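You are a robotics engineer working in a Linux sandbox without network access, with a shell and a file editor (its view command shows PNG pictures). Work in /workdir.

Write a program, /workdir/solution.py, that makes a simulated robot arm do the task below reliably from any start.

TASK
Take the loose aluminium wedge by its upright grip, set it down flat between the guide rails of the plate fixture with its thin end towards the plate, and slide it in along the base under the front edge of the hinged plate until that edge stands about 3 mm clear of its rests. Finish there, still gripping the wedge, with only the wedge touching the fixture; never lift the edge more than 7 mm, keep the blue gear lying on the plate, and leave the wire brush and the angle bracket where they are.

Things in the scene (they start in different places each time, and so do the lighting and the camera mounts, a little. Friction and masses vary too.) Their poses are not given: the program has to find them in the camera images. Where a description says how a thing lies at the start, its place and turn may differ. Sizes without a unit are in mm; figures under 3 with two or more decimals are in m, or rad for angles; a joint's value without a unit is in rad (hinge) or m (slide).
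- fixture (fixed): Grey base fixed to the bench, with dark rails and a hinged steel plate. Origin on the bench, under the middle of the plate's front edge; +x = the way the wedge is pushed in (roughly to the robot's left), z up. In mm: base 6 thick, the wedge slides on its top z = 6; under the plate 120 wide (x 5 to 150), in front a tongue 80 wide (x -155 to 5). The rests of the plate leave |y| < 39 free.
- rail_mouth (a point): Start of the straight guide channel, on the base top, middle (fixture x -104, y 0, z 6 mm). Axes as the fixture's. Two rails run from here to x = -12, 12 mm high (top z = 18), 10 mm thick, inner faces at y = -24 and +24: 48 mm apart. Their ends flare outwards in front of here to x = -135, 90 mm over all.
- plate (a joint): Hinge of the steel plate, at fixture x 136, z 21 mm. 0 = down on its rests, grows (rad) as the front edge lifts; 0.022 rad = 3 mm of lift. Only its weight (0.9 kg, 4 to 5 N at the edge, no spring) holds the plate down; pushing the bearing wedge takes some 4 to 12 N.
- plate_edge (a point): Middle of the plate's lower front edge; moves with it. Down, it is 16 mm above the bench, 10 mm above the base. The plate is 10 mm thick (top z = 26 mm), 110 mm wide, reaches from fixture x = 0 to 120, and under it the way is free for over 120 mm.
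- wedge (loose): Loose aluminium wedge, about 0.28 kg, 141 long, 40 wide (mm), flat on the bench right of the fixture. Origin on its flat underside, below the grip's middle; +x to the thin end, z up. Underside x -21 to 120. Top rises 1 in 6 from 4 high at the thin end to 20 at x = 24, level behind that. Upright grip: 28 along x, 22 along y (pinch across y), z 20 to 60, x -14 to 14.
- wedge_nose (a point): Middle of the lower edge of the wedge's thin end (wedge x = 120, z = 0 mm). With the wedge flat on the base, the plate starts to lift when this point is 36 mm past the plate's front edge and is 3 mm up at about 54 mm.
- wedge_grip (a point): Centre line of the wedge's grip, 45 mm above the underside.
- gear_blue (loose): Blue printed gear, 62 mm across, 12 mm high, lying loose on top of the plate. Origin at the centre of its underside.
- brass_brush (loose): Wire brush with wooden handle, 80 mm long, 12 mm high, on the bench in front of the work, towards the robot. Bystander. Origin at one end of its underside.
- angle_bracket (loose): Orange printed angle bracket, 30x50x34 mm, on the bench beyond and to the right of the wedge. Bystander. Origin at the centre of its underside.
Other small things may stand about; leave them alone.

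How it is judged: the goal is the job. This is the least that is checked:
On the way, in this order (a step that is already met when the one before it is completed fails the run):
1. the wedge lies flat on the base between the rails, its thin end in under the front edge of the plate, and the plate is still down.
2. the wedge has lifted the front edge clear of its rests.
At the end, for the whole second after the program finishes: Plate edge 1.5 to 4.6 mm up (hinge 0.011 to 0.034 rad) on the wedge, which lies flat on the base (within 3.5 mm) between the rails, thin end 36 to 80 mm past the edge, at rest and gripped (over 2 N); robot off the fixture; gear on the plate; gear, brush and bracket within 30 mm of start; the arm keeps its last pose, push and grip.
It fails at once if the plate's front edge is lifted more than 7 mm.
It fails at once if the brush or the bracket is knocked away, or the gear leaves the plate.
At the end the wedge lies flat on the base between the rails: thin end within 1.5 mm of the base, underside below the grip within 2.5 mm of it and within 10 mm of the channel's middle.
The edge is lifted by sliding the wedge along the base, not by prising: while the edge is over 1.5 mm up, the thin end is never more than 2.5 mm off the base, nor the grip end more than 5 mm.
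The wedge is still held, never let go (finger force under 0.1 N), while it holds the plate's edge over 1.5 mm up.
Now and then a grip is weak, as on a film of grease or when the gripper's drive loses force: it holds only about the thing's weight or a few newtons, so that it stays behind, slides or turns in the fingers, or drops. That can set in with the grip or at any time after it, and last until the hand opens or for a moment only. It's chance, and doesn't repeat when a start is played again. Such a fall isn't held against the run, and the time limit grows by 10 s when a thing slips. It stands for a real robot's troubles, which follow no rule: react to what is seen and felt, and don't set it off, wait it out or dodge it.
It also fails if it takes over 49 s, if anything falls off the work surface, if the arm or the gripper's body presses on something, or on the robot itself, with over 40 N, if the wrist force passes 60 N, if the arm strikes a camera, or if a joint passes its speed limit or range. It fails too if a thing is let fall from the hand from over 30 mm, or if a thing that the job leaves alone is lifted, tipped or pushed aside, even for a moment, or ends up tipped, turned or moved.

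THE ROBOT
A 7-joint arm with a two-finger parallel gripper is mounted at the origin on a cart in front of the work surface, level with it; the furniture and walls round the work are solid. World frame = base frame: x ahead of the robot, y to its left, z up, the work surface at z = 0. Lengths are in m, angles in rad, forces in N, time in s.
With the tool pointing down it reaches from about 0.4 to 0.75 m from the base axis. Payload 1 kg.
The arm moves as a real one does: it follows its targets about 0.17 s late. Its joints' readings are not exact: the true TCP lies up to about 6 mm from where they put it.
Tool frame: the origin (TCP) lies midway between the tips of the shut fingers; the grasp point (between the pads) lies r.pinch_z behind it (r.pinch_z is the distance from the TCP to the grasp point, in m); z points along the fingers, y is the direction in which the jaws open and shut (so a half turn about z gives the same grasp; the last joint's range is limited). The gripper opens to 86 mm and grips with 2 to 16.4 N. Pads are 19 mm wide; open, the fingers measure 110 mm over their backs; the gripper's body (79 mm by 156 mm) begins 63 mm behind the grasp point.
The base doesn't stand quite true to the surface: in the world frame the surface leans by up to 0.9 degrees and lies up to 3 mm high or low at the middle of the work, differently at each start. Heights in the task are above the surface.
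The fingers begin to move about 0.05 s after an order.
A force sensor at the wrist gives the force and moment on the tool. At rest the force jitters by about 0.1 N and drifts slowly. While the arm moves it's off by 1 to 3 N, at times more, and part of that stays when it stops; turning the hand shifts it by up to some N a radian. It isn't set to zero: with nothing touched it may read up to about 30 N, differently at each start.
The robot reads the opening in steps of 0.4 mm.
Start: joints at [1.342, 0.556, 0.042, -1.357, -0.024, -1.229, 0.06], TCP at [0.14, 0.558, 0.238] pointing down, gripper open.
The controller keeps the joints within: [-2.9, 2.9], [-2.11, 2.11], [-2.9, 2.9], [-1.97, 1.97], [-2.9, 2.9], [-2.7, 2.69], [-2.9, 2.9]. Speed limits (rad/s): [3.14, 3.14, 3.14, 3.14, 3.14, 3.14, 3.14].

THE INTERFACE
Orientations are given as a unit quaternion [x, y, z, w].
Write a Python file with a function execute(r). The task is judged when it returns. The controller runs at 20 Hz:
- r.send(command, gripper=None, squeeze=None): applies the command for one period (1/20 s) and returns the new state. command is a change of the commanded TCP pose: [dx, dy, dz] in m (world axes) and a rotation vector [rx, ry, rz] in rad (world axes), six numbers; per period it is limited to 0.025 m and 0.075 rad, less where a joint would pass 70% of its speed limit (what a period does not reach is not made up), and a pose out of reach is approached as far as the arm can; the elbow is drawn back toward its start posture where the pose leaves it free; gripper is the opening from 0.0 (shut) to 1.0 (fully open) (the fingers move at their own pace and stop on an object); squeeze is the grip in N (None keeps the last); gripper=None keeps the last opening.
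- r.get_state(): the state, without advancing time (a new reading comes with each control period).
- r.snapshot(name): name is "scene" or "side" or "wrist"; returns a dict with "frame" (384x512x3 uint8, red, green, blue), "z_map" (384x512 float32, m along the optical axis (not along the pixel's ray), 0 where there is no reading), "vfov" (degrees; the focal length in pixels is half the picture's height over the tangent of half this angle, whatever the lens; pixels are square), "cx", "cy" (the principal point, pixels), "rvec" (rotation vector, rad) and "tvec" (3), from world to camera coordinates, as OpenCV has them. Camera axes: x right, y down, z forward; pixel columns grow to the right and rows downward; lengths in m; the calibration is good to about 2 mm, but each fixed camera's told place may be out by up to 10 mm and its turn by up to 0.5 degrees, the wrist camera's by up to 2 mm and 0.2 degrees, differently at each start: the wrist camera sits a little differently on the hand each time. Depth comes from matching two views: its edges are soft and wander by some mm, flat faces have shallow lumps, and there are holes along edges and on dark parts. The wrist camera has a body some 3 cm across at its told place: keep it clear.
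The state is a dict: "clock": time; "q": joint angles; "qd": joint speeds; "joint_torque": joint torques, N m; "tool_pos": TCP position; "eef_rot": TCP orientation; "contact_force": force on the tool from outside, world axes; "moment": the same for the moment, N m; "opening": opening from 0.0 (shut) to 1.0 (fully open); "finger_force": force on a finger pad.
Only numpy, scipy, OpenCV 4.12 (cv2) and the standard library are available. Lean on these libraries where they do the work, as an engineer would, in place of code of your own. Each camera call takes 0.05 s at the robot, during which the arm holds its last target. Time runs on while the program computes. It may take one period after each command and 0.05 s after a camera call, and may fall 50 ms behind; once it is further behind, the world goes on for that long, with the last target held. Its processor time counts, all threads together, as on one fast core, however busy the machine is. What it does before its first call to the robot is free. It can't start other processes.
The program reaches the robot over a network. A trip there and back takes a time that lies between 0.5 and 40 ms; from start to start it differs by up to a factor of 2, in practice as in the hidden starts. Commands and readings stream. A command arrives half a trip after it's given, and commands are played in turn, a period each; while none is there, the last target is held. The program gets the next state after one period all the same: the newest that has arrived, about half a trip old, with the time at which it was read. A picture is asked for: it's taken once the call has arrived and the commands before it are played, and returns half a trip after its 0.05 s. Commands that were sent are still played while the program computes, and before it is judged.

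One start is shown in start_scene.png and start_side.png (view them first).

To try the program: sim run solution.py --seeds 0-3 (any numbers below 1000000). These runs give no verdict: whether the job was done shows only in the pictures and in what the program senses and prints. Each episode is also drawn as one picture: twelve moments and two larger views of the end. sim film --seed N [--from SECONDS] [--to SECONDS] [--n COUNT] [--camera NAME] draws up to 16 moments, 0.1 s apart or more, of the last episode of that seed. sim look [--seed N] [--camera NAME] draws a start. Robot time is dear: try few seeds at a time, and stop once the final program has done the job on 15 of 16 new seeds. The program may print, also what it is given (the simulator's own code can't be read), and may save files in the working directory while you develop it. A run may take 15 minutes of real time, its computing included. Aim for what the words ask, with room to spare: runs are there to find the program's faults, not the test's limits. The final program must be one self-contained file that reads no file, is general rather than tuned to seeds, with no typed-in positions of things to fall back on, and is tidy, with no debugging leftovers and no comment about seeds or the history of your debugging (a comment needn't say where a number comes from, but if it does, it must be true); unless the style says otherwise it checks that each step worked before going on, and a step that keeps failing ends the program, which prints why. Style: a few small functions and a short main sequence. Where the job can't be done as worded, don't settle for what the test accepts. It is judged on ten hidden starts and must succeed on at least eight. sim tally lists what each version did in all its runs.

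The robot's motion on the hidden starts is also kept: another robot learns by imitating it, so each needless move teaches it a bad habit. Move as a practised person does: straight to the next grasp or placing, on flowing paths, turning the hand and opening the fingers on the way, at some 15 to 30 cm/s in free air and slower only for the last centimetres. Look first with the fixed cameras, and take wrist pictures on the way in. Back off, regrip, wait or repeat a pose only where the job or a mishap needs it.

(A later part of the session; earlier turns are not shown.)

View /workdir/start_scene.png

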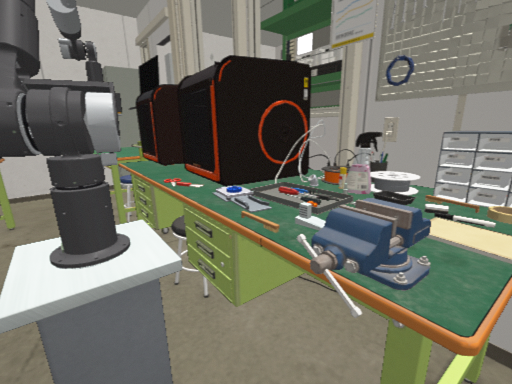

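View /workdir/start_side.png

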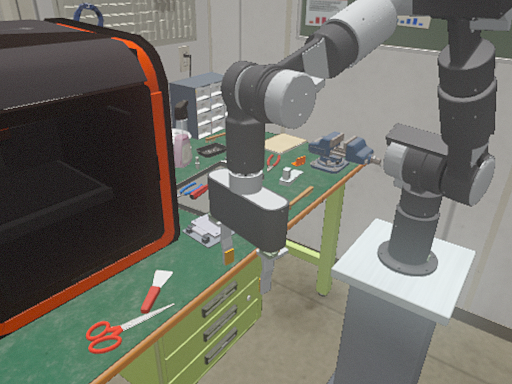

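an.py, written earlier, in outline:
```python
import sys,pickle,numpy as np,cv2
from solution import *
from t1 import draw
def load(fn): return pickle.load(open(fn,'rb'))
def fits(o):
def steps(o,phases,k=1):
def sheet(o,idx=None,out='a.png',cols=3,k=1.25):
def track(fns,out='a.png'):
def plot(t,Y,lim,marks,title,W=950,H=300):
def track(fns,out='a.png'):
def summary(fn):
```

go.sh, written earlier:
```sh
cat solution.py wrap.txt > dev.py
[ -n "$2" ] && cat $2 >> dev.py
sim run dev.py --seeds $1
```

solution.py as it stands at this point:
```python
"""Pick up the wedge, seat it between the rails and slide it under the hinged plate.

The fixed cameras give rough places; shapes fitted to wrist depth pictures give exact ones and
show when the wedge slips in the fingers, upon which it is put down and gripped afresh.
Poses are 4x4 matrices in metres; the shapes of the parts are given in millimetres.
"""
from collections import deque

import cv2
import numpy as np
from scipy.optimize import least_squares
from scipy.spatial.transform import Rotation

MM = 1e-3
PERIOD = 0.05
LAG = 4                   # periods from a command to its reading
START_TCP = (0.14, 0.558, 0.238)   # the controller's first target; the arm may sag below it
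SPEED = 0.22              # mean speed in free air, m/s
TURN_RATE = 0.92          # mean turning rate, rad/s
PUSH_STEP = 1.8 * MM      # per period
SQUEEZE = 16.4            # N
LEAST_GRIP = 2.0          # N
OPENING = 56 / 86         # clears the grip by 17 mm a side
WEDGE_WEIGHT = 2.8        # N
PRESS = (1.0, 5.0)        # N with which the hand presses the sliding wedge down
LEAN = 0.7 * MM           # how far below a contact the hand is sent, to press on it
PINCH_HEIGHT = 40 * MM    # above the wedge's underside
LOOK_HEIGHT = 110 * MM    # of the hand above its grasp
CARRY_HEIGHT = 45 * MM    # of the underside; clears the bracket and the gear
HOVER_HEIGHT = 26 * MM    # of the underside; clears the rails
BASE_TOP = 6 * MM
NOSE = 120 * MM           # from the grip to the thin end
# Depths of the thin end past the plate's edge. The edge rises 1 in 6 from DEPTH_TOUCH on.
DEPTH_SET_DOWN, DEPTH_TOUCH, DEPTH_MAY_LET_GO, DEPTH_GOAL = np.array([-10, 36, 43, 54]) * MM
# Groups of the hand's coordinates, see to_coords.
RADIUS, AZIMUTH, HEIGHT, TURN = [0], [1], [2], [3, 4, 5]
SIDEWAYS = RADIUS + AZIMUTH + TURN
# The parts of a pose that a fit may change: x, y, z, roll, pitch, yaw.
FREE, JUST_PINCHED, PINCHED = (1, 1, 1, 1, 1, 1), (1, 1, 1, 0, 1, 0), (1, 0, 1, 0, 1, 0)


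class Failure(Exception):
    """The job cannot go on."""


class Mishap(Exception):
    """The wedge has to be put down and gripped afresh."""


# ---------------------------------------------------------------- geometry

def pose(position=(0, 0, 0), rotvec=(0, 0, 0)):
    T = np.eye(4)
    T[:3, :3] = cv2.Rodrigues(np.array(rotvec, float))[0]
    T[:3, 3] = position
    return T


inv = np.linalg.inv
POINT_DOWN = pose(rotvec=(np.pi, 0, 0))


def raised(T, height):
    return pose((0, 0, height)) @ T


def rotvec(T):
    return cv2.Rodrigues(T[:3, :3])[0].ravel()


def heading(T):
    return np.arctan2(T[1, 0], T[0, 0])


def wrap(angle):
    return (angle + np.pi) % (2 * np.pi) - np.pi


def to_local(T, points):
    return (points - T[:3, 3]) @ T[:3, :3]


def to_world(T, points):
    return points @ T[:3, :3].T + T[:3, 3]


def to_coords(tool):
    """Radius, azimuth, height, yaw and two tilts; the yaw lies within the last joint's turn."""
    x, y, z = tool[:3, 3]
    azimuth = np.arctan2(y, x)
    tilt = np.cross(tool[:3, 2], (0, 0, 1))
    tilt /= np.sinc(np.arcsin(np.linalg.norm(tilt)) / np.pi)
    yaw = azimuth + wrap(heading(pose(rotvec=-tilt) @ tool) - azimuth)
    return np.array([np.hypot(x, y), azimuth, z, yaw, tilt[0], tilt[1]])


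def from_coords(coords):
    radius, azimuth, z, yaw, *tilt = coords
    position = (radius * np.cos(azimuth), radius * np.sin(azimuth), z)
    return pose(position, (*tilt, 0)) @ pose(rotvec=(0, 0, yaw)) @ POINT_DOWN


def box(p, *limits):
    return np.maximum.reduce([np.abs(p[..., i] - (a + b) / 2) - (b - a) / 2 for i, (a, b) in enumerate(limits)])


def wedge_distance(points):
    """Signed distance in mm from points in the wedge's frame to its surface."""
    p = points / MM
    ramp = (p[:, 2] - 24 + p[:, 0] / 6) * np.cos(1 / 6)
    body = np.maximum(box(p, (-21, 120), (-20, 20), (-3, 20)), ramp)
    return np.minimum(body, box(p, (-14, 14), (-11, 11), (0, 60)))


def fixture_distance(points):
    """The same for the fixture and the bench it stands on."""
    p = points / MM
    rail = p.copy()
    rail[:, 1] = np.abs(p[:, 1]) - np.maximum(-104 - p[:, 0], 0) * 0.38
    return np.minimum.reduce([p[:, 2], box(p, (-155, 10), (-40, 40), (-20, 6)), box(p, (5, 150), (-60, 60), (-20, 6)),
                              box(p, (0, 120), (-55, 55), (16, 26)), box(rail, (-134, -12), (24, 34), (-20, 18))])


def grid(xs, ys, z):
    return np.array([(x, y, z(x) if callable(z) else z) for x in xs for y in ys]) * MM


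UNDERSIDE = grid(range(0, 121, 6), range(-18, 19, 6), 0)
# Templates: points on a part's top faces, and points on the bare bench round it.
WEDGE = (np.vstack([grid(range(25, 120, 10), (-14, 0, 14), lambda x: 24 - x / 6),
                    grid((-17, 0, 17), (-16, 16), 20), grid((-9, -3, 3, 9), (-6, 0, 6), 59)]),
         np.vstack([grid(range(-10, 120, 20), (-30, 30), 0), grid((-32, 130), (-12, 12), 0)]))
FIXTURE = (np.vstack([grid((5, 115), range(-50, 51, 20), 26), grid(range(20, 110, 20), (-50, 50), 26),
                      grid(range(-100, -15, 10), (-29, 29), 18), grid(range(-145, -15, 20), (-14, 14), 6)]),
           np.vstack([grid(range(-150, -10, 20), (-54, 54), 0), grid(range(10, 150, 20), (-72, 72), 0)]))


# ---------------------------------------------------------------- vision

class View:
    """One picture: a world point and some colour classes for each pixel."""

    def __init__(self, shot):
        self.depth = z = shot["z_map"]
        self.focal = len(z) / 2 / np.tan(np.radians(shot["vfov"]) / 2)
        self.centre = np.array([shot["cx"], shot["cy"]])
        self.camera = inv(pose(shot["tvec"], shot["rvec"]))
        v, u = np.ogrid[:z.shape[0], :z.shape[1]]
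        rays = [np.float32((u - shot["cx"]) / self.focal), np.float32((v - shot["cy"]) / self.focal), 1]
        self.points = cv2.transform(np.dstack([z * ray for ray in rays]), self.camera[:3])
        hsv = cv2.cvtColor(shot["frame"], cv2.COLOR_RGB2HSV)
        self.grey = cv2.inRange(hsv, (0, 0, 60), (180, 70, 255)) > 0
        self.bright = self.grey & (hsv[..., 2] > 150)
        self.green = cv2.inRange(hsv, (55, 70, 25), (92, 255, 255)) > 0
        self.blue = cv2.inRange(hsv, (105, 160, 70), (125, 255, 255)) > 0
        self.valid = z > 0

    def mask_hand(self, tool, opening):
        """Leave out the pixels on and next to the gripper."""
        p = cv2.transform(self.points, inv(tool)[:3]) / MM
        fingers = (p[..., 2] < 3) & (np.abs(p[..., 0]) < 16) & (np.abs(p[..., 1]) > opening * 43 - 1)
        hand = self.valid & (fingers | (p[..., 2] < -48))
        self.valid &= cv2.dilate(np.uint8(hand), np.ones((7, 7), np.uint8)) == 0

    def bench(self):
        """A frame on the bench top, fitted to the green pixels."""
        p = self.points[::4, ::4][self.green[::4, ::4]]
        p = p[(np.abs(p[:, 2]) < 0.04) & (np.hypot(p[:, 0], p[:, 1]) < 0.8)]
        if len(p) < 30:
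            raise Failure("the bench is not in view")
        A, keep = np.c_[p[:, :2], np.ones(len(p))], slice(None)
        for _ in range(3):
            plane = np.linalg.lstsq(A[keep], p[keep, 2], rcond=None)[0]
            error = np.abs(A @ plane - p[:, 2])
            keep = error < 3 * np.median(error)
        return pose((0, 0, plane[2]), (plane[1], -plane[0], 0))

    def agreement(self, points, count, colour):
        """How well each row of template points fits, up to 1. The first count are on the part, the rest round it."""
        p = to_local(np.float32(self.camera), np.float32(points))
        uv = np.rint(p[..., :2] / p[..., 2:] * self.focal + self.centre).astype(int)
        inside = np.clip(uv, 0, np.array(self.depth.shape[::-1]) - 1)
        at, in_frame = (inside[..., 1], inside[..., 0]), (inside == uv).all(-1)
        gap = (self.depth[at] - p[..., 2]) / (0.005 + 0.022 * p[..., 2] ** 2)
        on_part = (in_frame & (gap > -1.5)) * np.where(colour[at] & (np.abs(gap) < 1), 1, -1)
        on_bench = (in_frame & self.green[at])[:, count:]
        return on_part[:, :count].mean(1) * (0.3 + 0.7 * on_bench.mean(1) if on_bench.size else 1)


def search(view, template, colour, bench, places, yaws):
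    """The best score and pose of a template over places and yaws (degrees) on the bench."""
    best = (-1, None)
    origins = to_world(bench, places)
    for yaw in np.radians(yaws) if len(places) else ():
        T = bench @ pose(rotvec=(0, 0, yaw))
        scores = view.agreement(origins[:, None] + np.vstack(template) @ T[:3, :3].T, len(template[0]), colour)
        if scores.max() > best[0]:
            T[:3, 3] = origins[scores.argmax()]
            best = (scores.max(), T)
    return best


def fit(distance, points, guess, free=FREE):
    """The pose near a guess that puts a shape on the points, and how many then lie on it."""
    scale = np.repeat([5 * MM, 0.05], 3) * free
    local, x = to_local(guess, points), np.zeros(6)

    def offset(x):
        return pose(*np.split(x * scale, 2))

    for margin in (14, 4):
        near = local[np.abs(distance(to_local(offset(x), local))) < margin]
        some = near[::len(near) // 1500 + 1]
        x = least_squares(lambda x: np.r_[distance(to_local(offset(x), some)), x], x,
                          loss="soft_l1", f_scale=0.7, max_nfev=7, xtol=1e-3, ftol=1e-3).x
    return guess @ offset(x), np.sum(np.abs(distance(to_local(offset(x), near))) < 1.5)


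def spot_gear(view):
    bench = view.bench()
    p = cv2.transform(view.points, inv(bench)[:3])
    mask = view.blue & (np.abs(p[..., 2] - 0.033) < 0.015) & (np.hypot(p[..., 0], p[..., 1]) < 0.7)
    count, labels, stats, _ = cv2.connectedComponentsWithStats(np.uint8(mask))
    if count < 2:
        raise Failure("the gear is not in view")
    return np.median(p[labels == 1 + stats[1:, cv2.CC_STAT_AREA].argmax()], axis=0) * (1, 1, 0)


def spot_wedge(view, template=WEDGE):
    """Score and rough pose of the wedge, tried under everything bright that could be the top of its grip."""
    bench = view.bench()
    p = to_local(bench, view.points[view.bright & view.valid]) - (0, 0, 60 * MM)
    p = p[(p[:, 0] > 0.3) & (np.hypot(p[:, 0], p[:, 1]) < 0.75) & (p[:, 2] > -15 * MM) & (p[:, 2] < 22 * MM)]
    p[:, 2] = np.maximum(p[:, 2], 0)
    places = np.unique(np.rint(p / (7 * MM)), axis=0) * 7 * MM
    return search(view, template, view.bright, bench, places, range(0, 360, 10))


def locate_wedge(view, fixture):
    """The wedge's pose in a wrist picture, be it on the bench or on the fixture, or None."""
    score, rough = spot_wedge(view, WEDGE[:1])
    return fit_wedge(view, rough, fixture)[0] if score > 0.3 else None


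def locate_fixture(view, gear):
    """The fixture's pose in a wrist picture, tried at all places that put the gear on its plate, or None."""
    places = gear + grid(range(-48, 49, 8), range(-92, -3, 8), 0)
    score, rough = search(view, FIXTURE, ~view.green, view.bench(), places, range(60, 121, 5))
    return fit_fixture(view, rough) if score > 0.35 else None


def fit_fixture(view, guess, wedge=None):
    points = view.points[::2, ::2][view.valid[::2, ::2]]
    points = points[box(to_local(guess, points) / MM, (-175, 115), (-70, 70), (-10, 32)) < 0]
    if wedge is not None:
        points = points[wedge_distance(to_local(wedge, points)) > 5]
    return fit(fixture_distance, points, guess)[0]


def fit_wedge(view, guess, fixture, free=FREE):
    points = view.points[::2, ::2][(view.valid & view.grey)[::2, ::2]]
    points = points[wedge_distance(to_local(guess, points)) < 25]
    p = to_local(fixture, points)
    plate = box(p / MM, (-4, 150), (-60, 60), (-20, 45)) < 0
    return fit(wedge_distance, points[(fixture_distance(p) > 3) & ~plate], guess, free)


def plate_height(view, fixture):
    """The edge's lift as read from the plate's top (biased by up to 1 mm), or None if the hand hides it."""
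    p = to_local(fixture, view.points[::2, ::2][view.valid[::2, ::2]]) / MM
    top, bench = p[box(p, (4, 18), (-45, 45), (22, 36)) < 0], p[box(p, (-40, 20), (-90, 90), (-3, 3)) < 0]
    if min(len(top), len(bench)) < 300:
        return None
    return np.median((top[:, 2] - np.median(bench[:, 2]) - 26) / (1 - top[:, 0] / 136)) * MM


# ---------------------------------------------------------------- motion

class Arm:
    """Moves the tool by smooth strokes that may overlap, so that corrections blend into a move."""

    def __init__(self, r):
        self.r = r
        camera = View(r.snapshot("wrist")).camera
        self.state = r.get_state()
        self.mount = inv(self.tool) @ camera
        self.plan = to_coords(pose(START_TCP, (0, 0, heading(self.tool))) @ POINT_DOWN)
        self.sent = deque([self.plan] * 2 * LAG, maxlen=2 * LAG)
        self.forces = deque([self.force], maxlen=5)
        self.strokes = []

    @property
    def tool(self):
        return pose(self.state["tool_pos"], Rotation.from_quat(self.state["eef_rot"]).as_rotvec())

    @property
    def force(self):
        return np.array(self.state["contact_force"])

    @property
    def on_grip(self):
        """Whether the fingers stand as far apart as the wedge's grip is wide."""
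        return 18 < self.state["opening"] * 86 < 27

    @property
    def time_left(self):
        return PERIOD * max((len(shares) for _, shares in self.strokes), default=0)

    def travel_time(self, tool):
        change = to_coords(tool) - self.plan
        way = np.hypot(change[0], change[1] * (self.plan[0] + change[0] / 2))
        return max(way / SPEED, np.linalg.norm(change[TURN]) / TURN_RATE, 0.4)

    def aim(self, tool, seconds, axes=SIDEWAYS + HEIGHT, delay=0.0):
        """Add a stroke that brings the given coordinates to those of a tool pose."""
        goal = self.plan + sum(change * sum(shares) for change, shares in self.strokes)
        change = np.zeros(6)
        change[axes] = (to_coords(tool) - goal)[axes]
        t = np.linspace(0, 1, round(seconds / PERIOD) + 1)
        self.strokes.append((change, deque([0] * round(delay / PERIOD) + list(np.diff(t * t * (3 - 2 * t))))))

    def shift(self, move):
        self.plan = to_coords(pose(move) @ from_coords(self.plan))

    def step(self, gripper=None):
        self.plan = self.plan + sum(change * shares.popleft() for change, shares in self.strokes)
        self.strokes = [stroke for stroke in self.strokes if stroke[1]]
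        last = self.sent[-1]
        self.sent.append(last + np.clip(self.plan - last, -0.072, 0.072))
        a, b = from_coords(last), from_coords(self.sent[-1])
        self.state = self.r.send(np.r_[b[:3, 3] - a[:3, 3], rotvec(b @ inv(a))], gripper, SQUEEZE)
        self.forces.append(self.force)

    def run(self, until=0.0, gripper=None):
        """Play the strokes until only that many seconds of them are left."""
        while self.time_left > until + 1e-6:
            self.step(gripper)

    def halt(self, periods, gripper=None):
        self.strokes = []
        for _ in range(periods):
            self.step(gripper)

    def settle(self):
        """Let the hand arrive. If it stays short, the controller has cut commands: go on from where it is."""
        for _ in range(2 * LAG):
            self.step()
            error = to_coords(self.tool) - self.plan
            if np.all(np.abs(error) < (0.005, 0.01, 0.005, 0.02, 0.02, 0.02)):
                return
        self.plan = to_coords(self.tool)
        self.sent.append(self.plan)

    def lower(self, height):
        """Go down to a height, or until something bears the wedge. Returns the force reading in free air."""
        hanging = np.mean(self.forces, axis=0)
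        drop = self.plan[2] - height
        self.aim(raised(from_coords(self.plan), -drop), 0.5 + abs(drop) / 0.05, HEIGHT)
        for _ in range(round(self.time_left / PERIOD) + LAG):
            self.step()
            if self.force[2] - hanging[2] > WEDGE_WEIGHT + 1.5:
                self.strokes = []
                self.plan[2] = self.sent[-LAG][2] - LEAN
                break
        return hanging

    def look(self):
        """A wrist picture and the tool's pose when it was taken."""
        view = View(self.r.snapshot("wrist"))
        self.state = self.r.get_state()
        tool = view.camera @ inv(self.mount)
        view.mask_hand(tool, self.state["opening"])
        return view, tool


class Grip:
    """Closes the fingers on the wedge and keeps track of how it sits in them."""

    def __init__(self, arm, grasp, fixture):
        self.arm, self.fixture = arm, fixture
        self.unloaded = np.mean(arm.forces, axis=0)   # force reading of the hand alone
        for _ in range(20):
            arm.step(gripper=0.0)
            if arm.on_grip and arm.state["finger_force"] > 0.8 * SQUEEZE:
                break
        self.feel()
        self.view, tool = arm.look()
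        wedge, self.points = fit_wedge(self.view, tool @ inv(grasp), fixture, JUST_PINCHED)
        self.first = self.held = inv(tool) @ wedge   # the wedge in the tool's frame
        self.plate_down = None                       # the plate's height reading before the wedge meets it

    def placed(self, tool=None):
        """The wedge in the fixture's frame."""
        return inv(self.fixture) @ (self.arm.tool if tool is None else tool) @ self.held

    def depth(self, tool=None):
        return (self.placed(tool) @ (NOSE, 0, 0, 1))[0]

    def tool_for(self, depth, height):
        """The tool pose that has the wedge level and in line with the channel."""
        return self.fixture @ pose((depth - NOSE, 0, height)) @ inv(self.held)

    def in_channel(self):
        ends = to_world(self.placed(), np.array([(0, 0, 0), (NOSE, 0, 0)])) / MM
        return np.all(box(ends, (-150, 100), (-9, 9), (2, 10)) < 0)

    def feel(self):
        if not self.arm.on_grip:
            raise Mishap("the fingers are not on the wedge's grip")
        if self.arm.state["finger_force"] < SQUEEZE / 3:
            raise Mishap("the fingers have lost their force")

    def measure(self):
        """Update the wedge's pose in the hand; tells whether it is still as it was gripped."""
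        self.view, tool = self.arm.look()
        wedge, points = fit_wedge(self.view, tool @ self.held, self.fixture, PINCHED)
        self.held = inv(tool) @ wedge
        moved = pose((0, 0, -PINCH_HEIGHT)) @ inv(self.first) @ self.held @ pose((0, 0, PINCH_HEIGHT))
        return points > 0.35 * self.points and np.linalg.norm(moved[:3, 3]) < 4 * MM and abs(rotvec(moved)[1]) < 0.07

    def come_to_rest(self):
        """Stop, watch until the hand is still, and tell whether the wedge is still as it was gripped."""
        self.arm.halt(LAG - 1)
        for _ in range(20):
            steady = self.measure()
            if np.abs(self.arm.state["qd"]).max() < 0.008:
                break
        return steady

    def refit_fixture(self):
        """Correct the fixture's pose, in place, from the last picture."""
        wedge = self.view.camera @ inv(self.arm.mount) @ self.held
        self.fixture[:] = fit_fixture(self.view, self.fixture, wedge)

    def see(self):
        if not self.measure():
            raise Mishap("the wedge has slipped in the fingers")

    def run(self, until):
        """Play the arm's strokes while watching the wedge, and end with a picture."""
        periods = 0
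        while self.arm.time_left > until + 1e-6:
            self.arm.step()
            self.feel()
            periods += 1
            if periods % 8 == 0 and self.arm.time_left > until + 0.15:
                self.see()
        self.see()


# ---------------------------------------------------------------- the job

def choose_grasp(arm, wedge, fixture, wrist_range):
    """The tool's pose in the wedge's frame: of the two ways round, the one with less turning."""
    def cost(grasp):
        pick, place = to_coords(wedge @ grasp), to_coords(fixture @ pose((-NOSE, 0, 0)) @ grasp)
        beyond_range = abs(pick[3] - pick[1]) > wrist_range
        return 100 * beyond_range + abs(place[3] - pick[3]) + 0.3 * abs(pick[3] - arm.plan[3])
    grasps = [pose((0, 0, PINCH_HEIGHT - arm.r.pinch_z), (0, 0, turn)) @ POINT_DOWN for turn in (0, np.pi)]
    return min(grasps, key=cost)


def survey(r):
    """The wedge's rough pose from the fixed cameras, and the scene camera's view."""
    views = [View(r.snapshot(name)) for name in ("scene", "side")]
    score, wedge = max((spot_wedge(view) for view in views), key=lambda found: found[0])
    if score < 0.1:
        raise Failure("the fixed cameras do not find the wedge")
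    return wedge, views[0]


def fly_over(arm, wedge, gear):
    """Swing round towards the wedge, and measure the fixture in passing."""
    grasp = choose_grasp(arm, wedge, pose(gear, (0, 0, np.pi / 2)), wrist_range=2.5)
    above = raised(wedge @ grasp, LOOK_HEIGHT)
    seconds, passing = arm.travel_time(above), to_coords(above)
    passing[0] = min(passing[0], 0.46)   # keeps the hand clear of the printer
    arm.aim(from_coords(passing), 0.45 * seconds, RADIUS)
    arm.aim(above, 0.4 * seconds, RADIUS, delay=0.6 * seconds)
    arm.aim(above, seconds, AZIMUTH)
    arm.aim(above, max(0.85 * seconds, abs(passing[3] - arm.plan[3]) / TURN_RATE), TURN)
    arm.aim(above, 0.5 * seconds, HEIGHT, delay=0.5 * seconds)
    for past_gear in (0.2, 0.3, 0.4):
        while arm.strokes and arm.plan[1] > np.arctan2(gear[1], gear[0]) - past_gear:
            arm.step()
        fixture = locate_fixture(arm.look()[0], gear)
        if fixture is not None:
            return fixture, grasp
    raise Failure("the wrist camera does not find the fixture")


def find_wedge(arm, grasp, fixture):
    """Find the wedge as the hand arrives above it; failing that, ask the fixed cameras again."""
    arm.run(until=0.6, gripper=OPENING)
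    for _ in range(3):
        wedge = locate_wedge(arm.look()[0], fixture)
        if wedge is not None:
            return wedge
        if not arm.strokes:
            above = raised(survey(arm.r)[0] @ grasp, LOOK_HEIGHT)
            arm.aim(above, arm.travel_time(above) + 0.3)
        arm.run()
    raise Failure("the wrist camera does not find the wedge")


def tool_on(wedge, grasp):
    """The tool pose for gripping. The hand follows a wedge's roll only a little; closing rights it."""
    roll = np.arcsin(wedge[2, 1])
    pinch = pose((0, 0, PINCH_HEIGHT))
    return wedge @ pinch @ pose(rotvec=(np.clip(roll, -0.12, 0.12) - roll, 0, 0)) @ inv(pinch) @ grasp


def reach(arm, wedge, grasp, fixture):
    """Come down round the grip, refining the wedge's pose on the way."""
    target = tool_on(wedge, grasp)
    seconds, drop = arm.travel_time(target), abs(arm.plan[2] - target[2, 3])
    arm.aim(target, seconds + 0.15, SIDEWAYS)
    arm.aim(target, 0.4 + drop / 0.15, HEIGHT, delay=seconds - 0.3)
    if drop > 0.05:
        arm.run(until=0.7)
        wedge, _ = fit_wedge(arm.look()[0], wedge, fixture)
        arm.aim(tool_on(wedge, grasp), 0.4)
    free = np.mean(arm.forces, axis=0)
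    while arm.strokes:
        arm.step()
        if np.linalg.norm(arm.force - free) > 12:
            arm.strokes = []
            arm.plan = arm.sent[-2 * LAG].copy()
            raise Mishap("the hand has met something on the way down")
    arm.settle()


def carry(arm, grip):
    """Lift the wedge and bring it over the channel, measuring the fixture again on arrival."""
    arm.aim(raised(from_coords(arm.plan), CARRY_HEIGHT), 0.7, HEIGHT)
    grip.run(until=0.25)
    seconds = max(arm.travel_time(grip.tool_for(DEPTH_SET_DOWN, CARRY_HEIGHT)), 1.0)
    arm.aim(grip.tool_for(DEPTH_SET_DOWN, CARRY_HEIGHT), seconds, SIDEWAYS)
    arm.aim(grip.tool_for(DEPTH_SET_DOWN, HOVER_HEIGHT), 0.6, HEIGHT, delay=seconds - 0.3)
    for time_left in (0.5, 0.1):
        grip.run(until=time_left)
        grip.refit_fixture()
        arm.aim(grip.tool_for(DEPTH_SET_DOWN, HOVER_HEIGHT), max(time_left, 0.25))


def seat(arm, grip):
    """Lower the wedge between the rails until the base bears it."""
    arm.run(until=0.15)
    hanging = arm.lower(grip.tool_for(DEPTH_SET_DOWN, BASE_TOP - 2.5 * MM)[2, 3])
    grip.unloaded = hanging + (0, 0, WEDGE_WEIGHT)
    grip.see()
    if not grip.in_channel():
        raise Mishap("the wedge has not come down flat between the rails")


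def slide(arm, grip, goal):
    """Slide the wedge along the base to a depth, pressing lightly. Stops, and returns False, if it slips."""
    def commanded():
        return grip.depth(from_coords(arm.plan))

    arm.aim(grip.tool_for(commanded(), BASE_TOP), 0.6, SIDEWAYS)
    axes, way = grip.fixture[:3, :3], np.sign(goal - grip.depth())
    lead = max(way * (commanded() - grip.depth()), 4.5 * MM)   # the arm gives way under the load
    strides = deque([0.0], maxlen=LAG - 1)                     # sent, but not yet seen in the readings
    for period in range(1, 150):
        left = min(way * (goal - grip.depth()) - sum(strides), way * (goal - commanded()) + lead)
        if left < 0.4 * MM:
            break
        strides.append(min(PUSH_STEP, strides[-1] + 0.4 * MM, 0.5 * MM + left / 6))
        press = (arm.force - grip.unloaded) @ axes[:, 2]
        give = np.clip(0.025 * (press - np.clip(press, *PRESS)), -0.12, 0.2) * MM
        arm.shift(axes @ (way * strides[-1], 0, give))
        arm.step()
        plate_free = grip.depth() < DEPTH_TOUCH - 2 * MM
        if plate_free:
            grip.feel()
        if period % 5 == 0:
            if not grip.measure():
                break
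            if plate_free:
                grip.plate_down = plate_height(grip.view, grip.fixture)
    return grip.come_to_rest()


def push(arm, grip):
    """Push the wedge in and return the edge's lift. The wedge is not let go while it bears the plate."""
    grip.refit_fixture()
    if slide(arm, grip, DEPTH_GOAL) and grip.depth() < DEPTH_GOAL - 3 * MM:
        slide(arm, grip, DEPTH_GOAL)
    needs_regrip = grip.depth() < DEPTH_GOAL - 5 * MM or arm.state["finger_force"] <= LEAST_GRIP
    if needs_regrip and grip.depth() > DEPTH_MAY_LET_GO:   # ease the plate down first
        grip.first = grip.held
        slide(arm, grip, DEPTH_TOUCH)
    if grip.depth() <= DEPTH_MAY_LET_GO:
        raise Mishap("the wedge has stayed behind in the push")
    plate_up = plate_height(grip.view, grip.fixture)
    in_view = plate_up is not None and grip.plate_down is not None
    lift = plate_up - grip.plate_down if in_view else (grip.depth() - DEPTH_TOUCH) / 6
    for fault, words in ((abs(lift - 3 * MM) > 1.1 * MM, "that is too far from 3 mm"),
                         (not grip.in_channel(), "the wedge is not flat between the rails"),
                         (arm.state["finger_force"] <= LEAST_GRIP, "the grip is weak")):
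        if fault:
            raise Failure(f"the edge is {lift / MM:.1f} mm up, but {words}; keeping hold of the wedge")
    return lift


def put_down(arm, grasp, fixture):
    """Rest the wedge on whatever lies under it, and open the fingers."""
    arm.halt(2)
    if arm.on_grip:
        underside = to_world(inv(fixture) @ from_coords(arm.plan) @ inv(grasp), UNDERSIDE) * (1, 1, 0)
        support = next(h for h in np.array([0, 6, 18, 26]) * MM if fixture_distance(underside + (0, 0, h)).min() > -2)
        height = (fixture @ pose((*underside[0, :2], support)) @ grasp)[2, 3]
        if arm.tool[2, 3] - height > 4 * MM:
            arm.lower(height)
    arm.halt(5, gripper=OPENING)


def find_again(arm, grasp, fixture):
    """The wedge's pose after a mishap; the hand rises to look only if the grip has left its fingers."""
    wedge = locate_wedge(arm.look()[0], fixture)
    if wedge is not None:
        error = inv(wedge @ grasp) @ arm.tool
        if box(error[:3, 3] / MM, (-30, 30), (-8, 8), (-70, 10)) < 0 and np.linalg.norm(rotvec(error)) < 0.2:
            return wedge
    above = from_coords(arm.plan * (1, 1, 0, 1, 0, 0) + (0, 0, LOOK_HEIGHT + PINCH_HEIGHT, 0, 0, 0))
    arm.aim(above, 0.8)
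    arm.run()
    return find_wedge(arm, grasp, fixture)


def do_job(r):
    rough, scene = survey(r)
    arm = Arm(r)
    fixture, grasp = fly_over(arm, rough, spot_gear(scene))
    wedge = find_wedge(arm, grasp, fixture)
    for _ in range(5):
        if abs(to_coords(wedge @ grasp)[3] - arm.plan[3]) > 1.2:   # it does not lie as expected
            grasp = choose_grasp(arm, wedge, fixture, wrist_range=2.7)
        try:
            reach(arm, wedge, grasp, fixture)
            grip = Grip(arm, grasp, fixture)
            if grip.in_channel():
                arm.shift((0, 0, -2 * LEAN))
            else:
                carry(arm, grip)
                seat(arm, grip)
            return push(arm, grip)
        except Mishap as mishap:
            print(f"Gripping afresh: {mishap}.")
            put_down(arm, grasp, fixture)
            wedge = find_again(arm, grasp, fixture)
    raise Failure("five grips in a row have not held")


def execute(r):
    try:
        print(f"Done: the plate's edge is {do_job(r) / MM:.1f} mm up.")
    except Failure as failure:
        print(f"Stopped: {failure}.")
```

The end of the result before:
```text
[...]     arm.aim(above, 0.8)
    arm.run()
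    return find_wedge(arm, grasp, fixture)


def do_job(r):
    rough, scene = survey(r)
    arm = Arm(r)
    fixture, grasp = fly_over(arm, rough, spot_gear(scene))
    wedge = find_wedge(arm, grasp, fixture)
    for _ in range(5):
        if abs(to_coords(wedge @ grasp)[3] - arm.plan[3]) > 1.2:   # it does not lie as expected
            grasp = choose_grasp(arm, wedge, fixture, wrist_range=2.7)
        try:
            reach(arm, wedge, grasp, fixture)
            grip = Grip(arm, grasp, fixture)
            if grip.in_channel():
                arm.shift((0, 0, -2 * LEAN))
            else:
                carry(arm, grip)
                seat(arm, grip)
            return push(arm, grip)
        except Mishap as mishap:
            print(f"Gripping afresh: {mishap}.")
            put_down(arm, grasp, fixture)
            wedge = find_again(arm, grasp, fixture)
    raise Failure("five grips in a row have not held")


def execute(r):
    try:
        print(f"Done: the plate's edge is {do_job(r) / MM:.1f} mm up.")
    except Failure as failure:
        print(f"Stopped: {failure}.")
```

```bash
cd /workdir; mv d/run* d/old; bash go.sh 105; bash go.sh 104 h3.txt
python3 -c "
from an import *
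import glob
for x in sorted(glob.glob('d/run*')): summary(x)
fits(load(x))" | cut -c1-220 | (head -2; tail -24)
```

```text
seed 105: ran (15.97 s)
  peaks (forces smoothed over 0.04 s; joint_speed as a share of its limit): {'wrist_N': 15.73, 'joint_speed': 0.5}
  printed:
    Done: the plate's edge is 3.5 mm up.
    d/run_1799214705455.pkl
seed 105 drawn, picture: /workdir/pics/film_32_105.png
1 run
seed 104: stopped at 19.39 s: the program stopped with an error, or used up its computing time (19.39 s)
  peaks (forces smoothed over 0.04 s; joint_speed as a share of its limit): {'wrist_N': 17.3, 'joint_speed': 0.46}
  printed:
    Traceback (most recent call last):
      File "/workdir/dev.py", line 692, in execute
        fn='d/run_%d.pkl'%(time.time()*1000); pickle.dump(_LOG,open(fn,'wb')); print(fn)
                                              ~~~~~~~~~~~^^^^^^^^^^^^^^^^^^^^
    OSError: [Errno 27] File too large
    weak at 11.875 [-0.07698298  0.00038474  0.00600326]
    Gripping afresh: the wedge has stayed behind in the push.
    Gripping afresh: the wedge has stayed behind in the push.
    Done: the plate's edge is 3.0 mm up.
seed 104 drawn, picture: /workdir/pics/film_33_104.png
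1 run
705455.pkl T14.5 w0 [ 486.94 -260.54] -172 F [485.5  209.09] 90 q4 -1.72 q7 1.72 end [-62.86   2.08   7.56] [0.27 0.76 0.14] Fz [ 4.77  9.68 15.57] drift 1.12 cam 0.66 ff 16.4
Traceback (most recent call last):
  File "<string>", line 4, in <module>
    for x in sorted(glob.glob('d/run*')): summary(x)
                                          ~~~~~~~^^^
  File "/workdir/an.py", line 63, in summary
    o=load(fn); S=o['steps']; q=np.array([s[2]['q'] for s in S]); Fs=[f[2] for f in o['fits'] if f[0]=='f']; F=Fs[-1]
  File "/workdir/an.py", line 5, in load
    def load(fn): return pickle.load(open(fn,'rb'))
                         ~~~~~~~~~~~^^^^^^^^^^^^^^^
_pickle.UnpicklingError: pickle data was truncated
```

```bash
cd /workdir; python3 -c "
from an import *
import glob
f=sorted(glob.glob('d/run*'))
o=load(f[0]); F=[g[2] for g in o['fits'] if g[0]=='f'][-1]; S=o['steps']; c=np.cumsum([s[1][:3] for s in S],0)+(.14,.558,.238)
for (ph,_,s),cc in list(zip(S,c))[-75::2]: print(ph,round(s['clock'],2),to_local(F,cc)*1000,to_local(F,s['tool_pos'])*1000,(s['contact_force']-S[0][2]['contact_force'])@F[:3,:3],s['qd']*100)
for k,i,W,*_ in o['fits'][-16:]: print(round(o['pics'][i][2]['clock'],2),(inv(F)@W)[:3,3]*1000,o['pics'][i][2]['qd']*100)
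"
python3 - <<'E'
s=open('solution.py').read()
def rep(a,b):
    global s
    assert s.count(a)==1,a
    s=s.replace(a,b)
rep('''        press = (arm.force - grip.unloaded) @ axes[:, 2]
        give = np.clip(0.025 * (press - np.clip(press, *PRESS)), -0.12, 0.2) * MM
''','''        press = (arm.force - grip.unloaded) @ axes[:, 2]
        room = BASE_TOP - LEAN - grip.placed(from_coords(arm.plan))[2, 3]   # never aim off the base
        give = np.clip(min(0.025 * MM * (press - np.clip(press, *PRESS)), room), -0.12 * MM, 0.2 * MM)
''')
open('solution.py','w').write(s)
w=open('wrap.txt').read()
w=w.replace("    fn='d/run_%d.pkl'%(time.time()*1000); pickle","    fn='d/run_%d.pkl'%(time.time()*1000); _LOG['pics']=[(n,p if i<30 else None,s) for i,(n,p,s) in enumerate(_LOG['pics'])]; pickle")
open('wrap.txt','w').write(w)
E
rm d/run*; rm d/old/*; bash go.sh 105; bash go.sh 104 h3.txt
python3 -c "
from an import *
import glob
f=sorted(glob.glob('d/run*'))
for x in f: summary(x)
o=load(f[1]); o['fits']=o['fits'][14:]; fits(o); track(f)"
```

View /workdir/a.png

```text
seat 9.47 [-130.65   -3.14   45.04] [-131.09   -3.03   50.24] [-0.52 -0.38 -3.11] [-5.93 -0.03 10.1  -4.15 -6.04  8.5   4.89]
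seat 9.57 [-130.63   -3.14   41.51] [-130.84   -3.42   48.  ] [-0.65  0.17 -3.07] [-5.88  0.3   9.49 -3.88 -5.14  9.14  4.2 ]
seat 9.67 [-130.62   -3.14   38.22] [-130.86   -3.78   44.88] [-0.98 -0.11 -3.44] [-5.96  3.73  9.57 -4.   -4.84  9.    3.93]
seat 9.77 [-130.61   -3.14   35.48] [-130.89   -3.11   41.02] [-1.11  0.22 -2.45] [-5.19  3.32  8.93 -3.75 -4.69  8.65  3.64]
seat 9.87 [-130.6    -3.14   33.6 ] [-130.91   -3.14   37.85] [-1.16  0.08 -2.76] [-4.88  2.27  7.8  -3.   -4.95  7.39  3.9 ]
seat 9.97 [-130.6    -3.14   32.91] [-130.98   -3.05   35.47] [-1.01 -0.14 -2.95] [-4.31  1.    6.92 -2.81 -5.01  5.45  4.11]
push 10.12 [-130.19   -3.12   32.88] [-131.05   -3.35   34.63] [-0.32  0.89  4.77] [-1.94 -0.9   3.3  -0.18 -3.95  0.02  4.59]
push 10.22 [-128.18   -2.99   32.91] [-131.07   -3.4    34.57] [-0.49  1.66  9.32] [-0.93 -0.63  2.8  -0.21 -5.65  0.33  5.52]
push 10.32 [-124.75   -2.78   33.17] [-131.05   -3.45   34.55] [-1.34  2.09 12.75] [-0.31 -0.34  2.61 -0.3  -6.52 -0.01  7.43]
push 10.47 [-121.12   -2.54   33.57] [-131.06   -3.43   34.53] [-2.21  3.02 15.56] [ 0.45 -0.1   1.4  -0.02 -5.34 -0.16  6.81]
push 10.57 [-117.5    -2.33   33.97] [-130.86   -3.77   34.52] [-4.06  2.25 15.53] [ 2.35  0.1   1.11 -0.32 -3.64  2.47 18.36]
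push 10.72 [-113.89   -2.2    34.37] [-126.83   -5.06   34.5 ] [-3.82  0.22 12.49] [ 4.61 -1.02  3.74  0.18 -2.58  0.27  8.97]
push 10.82 [-110.29   -2.18   34.73] [-123.95   -4.82   34.55] [-4.66 -0.55 11.55] [ 3.57 -0.7   2.72 -0.32 -4.32  0.31  9.64]
push 10.92 [-106.69   -2.18   35.04] [-120.97   -4.51   34.55] [-4.69 -0.32 11.22] [ 4.57 -0.96  3.9  -0.16 -4.33  0.13 10.81]
push 11.07 [-103.09   -2.18   35.35] [-116.12   -4.05   34.56] [-3.91 -0.23 11.12] [ 2.87 -0.62  2.53 -0.29 -3.82  0.12  8.61]
push 11.17 [-99.49  -2.18  35.63] [-113.83   -3.8    34.57] [-3.98 -0.62 10.83] [ 4.12 -0.64  3.35  0.06 -4.36 -0.16 10.03]
push 11.32 [-95.89  -2.18  35.92] [-108.69   -3.28   34.6 ] [-3.64 -0.51 10.63] [ 3.63 -0.71  3.05  0.27 -3.22 -1.02  8.84]
push 11.42 [-92.29  -2.18  36.2 ] [-106.49   -2.91   34.62] [-3.65 -0.07 10.87] [ 2.96 -0.52  2.72 -0.05 -4.14 -0.59  9.47]
push 11.52 [-88.69  -2.18  36.47] [-103.32   -2.57   34.61] [-3.58 -0.    9.66] [ 4.48 -0.65  4.33  1.31 -4.   -0.59 10.49]
push 11.67 [-85.09  -2.18  36.69] [-98.    -2.36  34.65] [-3.7  -0.27  8.87] [ 2.68 -0.27  2.78  0.56 -3.81 -0.76  8.72]
push 11.77 [-81.49  -2.18  36.87] [-95.51  -2.25  34.63] [-3.48 -0.27  8.09] [ 3.73 -0.08  3.6   1.01 -3.94 -0.84 10.05]
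push 11.93 [-77.89  -2.18  37.  ] [-89.75  -2.1   34.66] [-3.13 -0.32  7.5 ] [ 3.25 -0.34  3.1   1.09 -2.97 -0.77  7.57]
push 12.03 [-74.29  -2.18  37.11] [-87.6   -2.04  34.68] [-3.15 -0.44  6.91] [ 2.71 -0.23  2.77  0.93 -4.01 -0.79  9.19]
push 12.12 [-70.69  -2.18  37.19] [-84.49  -1.97  34.7 ] [-3.34 -0.07  6.88] [ 4.2  -0.15  4.3   1.69 -4.16 -1.06 10.18]
push 12.28 [-67.33  -2.18  37.23] [-83.03  -1.92  34.7 ] [-6.6   0.14  6.54] [ 1.99 -0.03  1.63  0.34 -4.73 -1.26 10.72]
push 12.38 [-64.97  -2.18  37.29] [-80.36  -1.79  34.71] [-6.18 -0.38  6.62] [ 3.04 -0.1   4.    1.6  -4.06 -0.89  8.58]
push 12.53 [-63.35  -2.18  37.37] [-76.73  -1.81  34.71] [-6.38 -0.2   6.26] [ 1.58 -0.53  3.27  0.42 -3.36 -0.02  6.03]
push 12.62 [-62.75  -2.18  37.39] [-75.18  -1.78  34.72] [-6.29  0.27  6.21] [-0.13 -0.73  3.32 -0.04 -4.01  0.04  5.6 ]
push 12.72 [-62.75  -2.18  37.39] [-74.07  -1.77  34.75] [-6.03  0.06  5.58] [ 0.09 -0.95  3.8  -0.23 -4.06  0.1   4.92]
after 13.69 [-62.75  -2.18  37.39] [-62.56  -0.33  37.21] [-3.57  0.78 -6.  ] [ 0.08 -0.17  0.03  0.6   1.02 -0.57 -1.94]
after 13.79 [-62.75  -2.18  37.39] [-62.32  -0.49  37.39] [-3.41  0.89 -6.39] [ 0.07 -0.21 -0.02  0.26 -0.01  0.01 -0.21]
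after 13.9 [-62.75  -2.18  37.39] [-62.2   -0.56  37.49] [-3.32  0.9  -6.08] [ 0.13 -0.17  0.04  0.29  0.31 -0.24 -1.43]
after 14.0 [-62.75  -2.18  37.39] [-62.1   -0.66  37.57] [-3.17  0.92 -6.13] [-0.01  0.04 -0.1   0.32  0.05 -0.35  0.83]
after 14.1 [-62.75  -2.18  37.39] [-62.09  -0.65  37.59] [-3.32  1.16 -6.22] [ 0.17 -0.03  0.14  0.04  0.03  0.05  0.1 ]
after 14.2 [-62.75  -2.18  37.39] [-62.03  -0.74  37.61] [-3.11  1.03 -6.37] [ 0.31 -0.04 -0.06  0.21 -0.07  0.22  0.16]
after 14.31 [-62.75  -2.18  37.39] [-61.95  -0.73  37.63] [-3.13  1.22 -6.05] [-0.07 -0.06  0.06 -0.27 -0.09  0.16  0.17]
after 14.41 [-62.75  -2.18  37.39] [-61.94  -0.78  37.65] [-3.02  1.2  -6.2 ] [ 0.12 -0.06  0.1   0.15 -0.1  -0.04  0.28]
after 14.51 [-62.75  -2.18  37.39] [-61.96  -0.77  37.64] [-3.12  1.15 -6.02] [-0.05  0.11 -0.15 -0.05  0.08 -0.08 -0.12]
12.82 [-72.28   0.34   5.48] [ 0.6  -0.68  3.25  0.11 -2.31  0.09  2.81]
12.88 [-71.48   0.36   5.5 ] [-0.31 -0.58  2.25 -0.14 -1.15  0.04  1.24]
12.93 [-70.87   0.38   5.49] [-0.8  -1.07  3.05 -0.49  0.47  0.14  1.34]
12.97 [-70.27   0.45   5.52] [ 0.75 -1.18  3.62 -0.21  0.92 -0.62  1.25]
13.03 [-69.46   0.62   5.56] [ 1.88 -1.    3.19 -0.48  0.5  -0.68  0.77]
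13.08 [-67.81   1.09   5.56] [ 2.23 -1.01  2.51 -0.28  0.8  -1.59 -0.06]
13.13 [-66.51   1.61   5.65] [ 2.27 -0.62  1.8   0.46  0.23 -1.98 -1.01]
13.18 [-65.33   2.15   5.62] [ 2.16 -0.89  0.86  0.28  0.17 -1.54 -0.38]
13.23 [-64.37   2.49   5.72] [ 1.54 -0.88  0.23  0.51 -0.18 -0.86 -0.46]
13.28 [-63.78   2.64   6.02] [ 1.07 -0.72 -0.21  0.71 -0.14 -0.63  2.04]
13.33 [-63.47   2.63   6.26] [ 0.84 -0.92  0.02  0.79 -0.22 -0.76 -0.04]
13.38 [-63.26   2.52   6.56] [ 0.57 -0.82 -0.    0.8   0.09 -0.84 -0.07]
13.44 [-63.11   2.4    6.85] [ 0.29 -0.63  0.03  0.7  -0.   -0.85 -1.88]
13.49 [-63.1    2.27   7.16] [ 0.35 -0.54 -0.    0.48  0.06 -0.85 -3.18]
13.54 [-62.91   2.17   7.34] [ 0.25 -0.36  0.01  0.62  0.4  -0.51  1.28]
13.59 [-62.86   2.08   7.56] [-0.02 -0.34  0.2   0.36 -0.38 -0.56 -0.76]
seed 105: ran (16.26 s)
  peaks (forces smoothed over 0.04 s; joint_speed as a share of its limit): {'wrist_N': 17.53, 'joint_speed': 0.5}
  printed:
    Done: the plate's edge is 3.0 mm up.
    d/run_1799214792539.pkl
seed 105 drawn, picture: /workdir/pics/film_34_105.png
1 run
seed 104: ran (19.24 s)
  peaks (forces smoothed over 0.04 s; joint_speed as a share of its limit): {'wrist_N': 20.9, 'joint_speed': 0.46}
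  printed:
    weak at 12.4333 [-0.07389856 -0.0028829   0.00599063]
    Gripping afresh: the wedge has stayed behind in the push.
    Done: the plate's edge is 3.1 mm up.
    d/run_1799214821549.pkl
seed 104 drawn, picture: /workdir/pics/film_35_104.png
1 run
792539.pkl T14.8 w0 [ 486.94 -260.54] -172 F [485.5  209.09] 90 q4 -1.72 q7 1.76 end [-66.03  -1.47   5.56] [-0.06 -0.21 -0.69] Fz [ 4.77 14.49 16.16] drift 0.01 cam 0.02 ff 16.4
821549.pkl T17.8 w0 [ 502.74 -209.29] 168 F [499.74 185.37] 82 q4 -1.76 q7 1.84 end [-65.9   -1.19   5.64] [-0.15  0.08 -0.07] Fz [-3.27 10.35 19.2 ] drift 0.01 cam 0.04 ff 16.4
w 14 9.77 [-131.1    -1.52    5.63] [-0.08  0.1  -0.18] 1623
w 15 10.07 [-129.64   -2.57    5.71] [-0.16  0.21 -0.29] 1613
w 16 10.38 [-122.96   -2.32    5.68] [-0.18  0.19 -0.25] 1631
w 17 10.68 [-114.07   -2.52    5.62] [-0.24  0.06 -0.19] 1625
w 18 10.97 [-104.98   -2.72    5.68] [-0.26  0.15 -0.19] 1623
w 19 11.28 [-96.    -2.8    5.64] [-0.26  0.09 -0.19] 1623
w 20 11.57 [-86.99  -2.84   5.62] [-0.26  0.08 -0.19] 1612
w 21 11.88 [-81.08  -2.7    5.68] [-0.22  0.11 -0.29] 1567
w 22 12.18 [-76.41  -2.85   5.62] [-0.21  0.13 -0.25] 1487
w 23 12.23 [-75.13  -2.83   5.67] [-0.22  0.11 -0.21] 1473
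w 24 12.28 [-74.16  -2.79   5.62] [-0.23  0.11 -0.15] 1459
w 25 12.33 [-73.83  -2.75   5.68] [-0.23  0.15 -0.13] 1448
w 26 12.38 [-73.78  -2.75   5.62] [-0.22  0.06 -0.13] 1442
w 27 12.43 [-73.79  -2.75   5.64] [-0.22  0.1  -0.13] 1461
w 28 12.78 [-70.54   1.34   5.67] [ 0.2   0.12 -0.  ] 1536
w 29 12.84 [-69.02   1.86   5.63] [0.23 0.01 0.09] 1489
w 30 12.89 [-68.31   1.99   5.62] [0.21 0.02 0.19] 1476
w 31 12.94 [-68.14   1.89   5.65] [0.16 0.09 0.26] 1496
w 32 12.99 [-68.11   1.87   5.66] [0.14 0.13 0.29] 1503
w 33 13.04 [-68.05   1.85   5.66] [0.11 0.19 0.32] 1508
w 34 13.34 [-67.83   1.47   5.74] [0.03 0.08 0.67] 1507
w 35 13.65 [-73.91  -1.55   5.68] [-0.3   0.13  0.58] 1588
w 36 13.9 [-81.9   -1.62   5.65] [-0.29  0.13  0.42] 1689
w 37 13.95 [-82.14  -1.59   5.62] [-0.29  0.07  0.46] 1715
w 38 14.0 [-82.41  -1.52   5.69] [-0.28  0.18  0.47] 1706
w 39 14.05 [-82.69  -1.46   5.68] [-0.27  0.13  0.48] 1715
w 40 14.1 [-82.9   -1.37   5.67] [-0.26  0.04  0.48] 1720
w 41 14.15 [-83.09  -0.78   5.63] [-0.18  0.02  0.47] 1712
w 42 14.21 [-83.79   0.31   5.63] [-0.04  0.1   0.43] 1728
w 43 14.26 [-83.91   0.45   5.63] [-0.04  0.1   0.42] 1720
w 44 14.66 [-83.59   0.65   5.63] [-0.02  0.01  0.14] 2161
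w 45 15.61 [-83.58   1.05   5.6 ] [-0.06  0.04  0.12] 1589
f 45 15.61 [ 0.  0. -0.] [0. 0. 0.] 0
w 46 15.91 [-83.22   0.74   5.67] [-0.09  0.15  0.03] 1596
w 47 16.21 [-78.74   0.52   5.64] [-0.09  0.13 -0.36] 1538
w 48 16.52 [-68.88  -0.95   5.61] [-0.14  0.08 -0.1 ] 1402
w 49 16.72 [-66.31  -1.15   5.58] [-0.16 -0.03 -0.09] 1365
w 50 16.77 [-66.36  -1.14   5.63] [-0.15  0.06 -0.09] 1353
w 51 16.82 [-66.32  -1.15   5.65] [-0.15  0.09 -0.08] 1352
w 52 16.87 [-65.9   -1.19   5.64] [-0.15  0.08 -0.07] 1344
```

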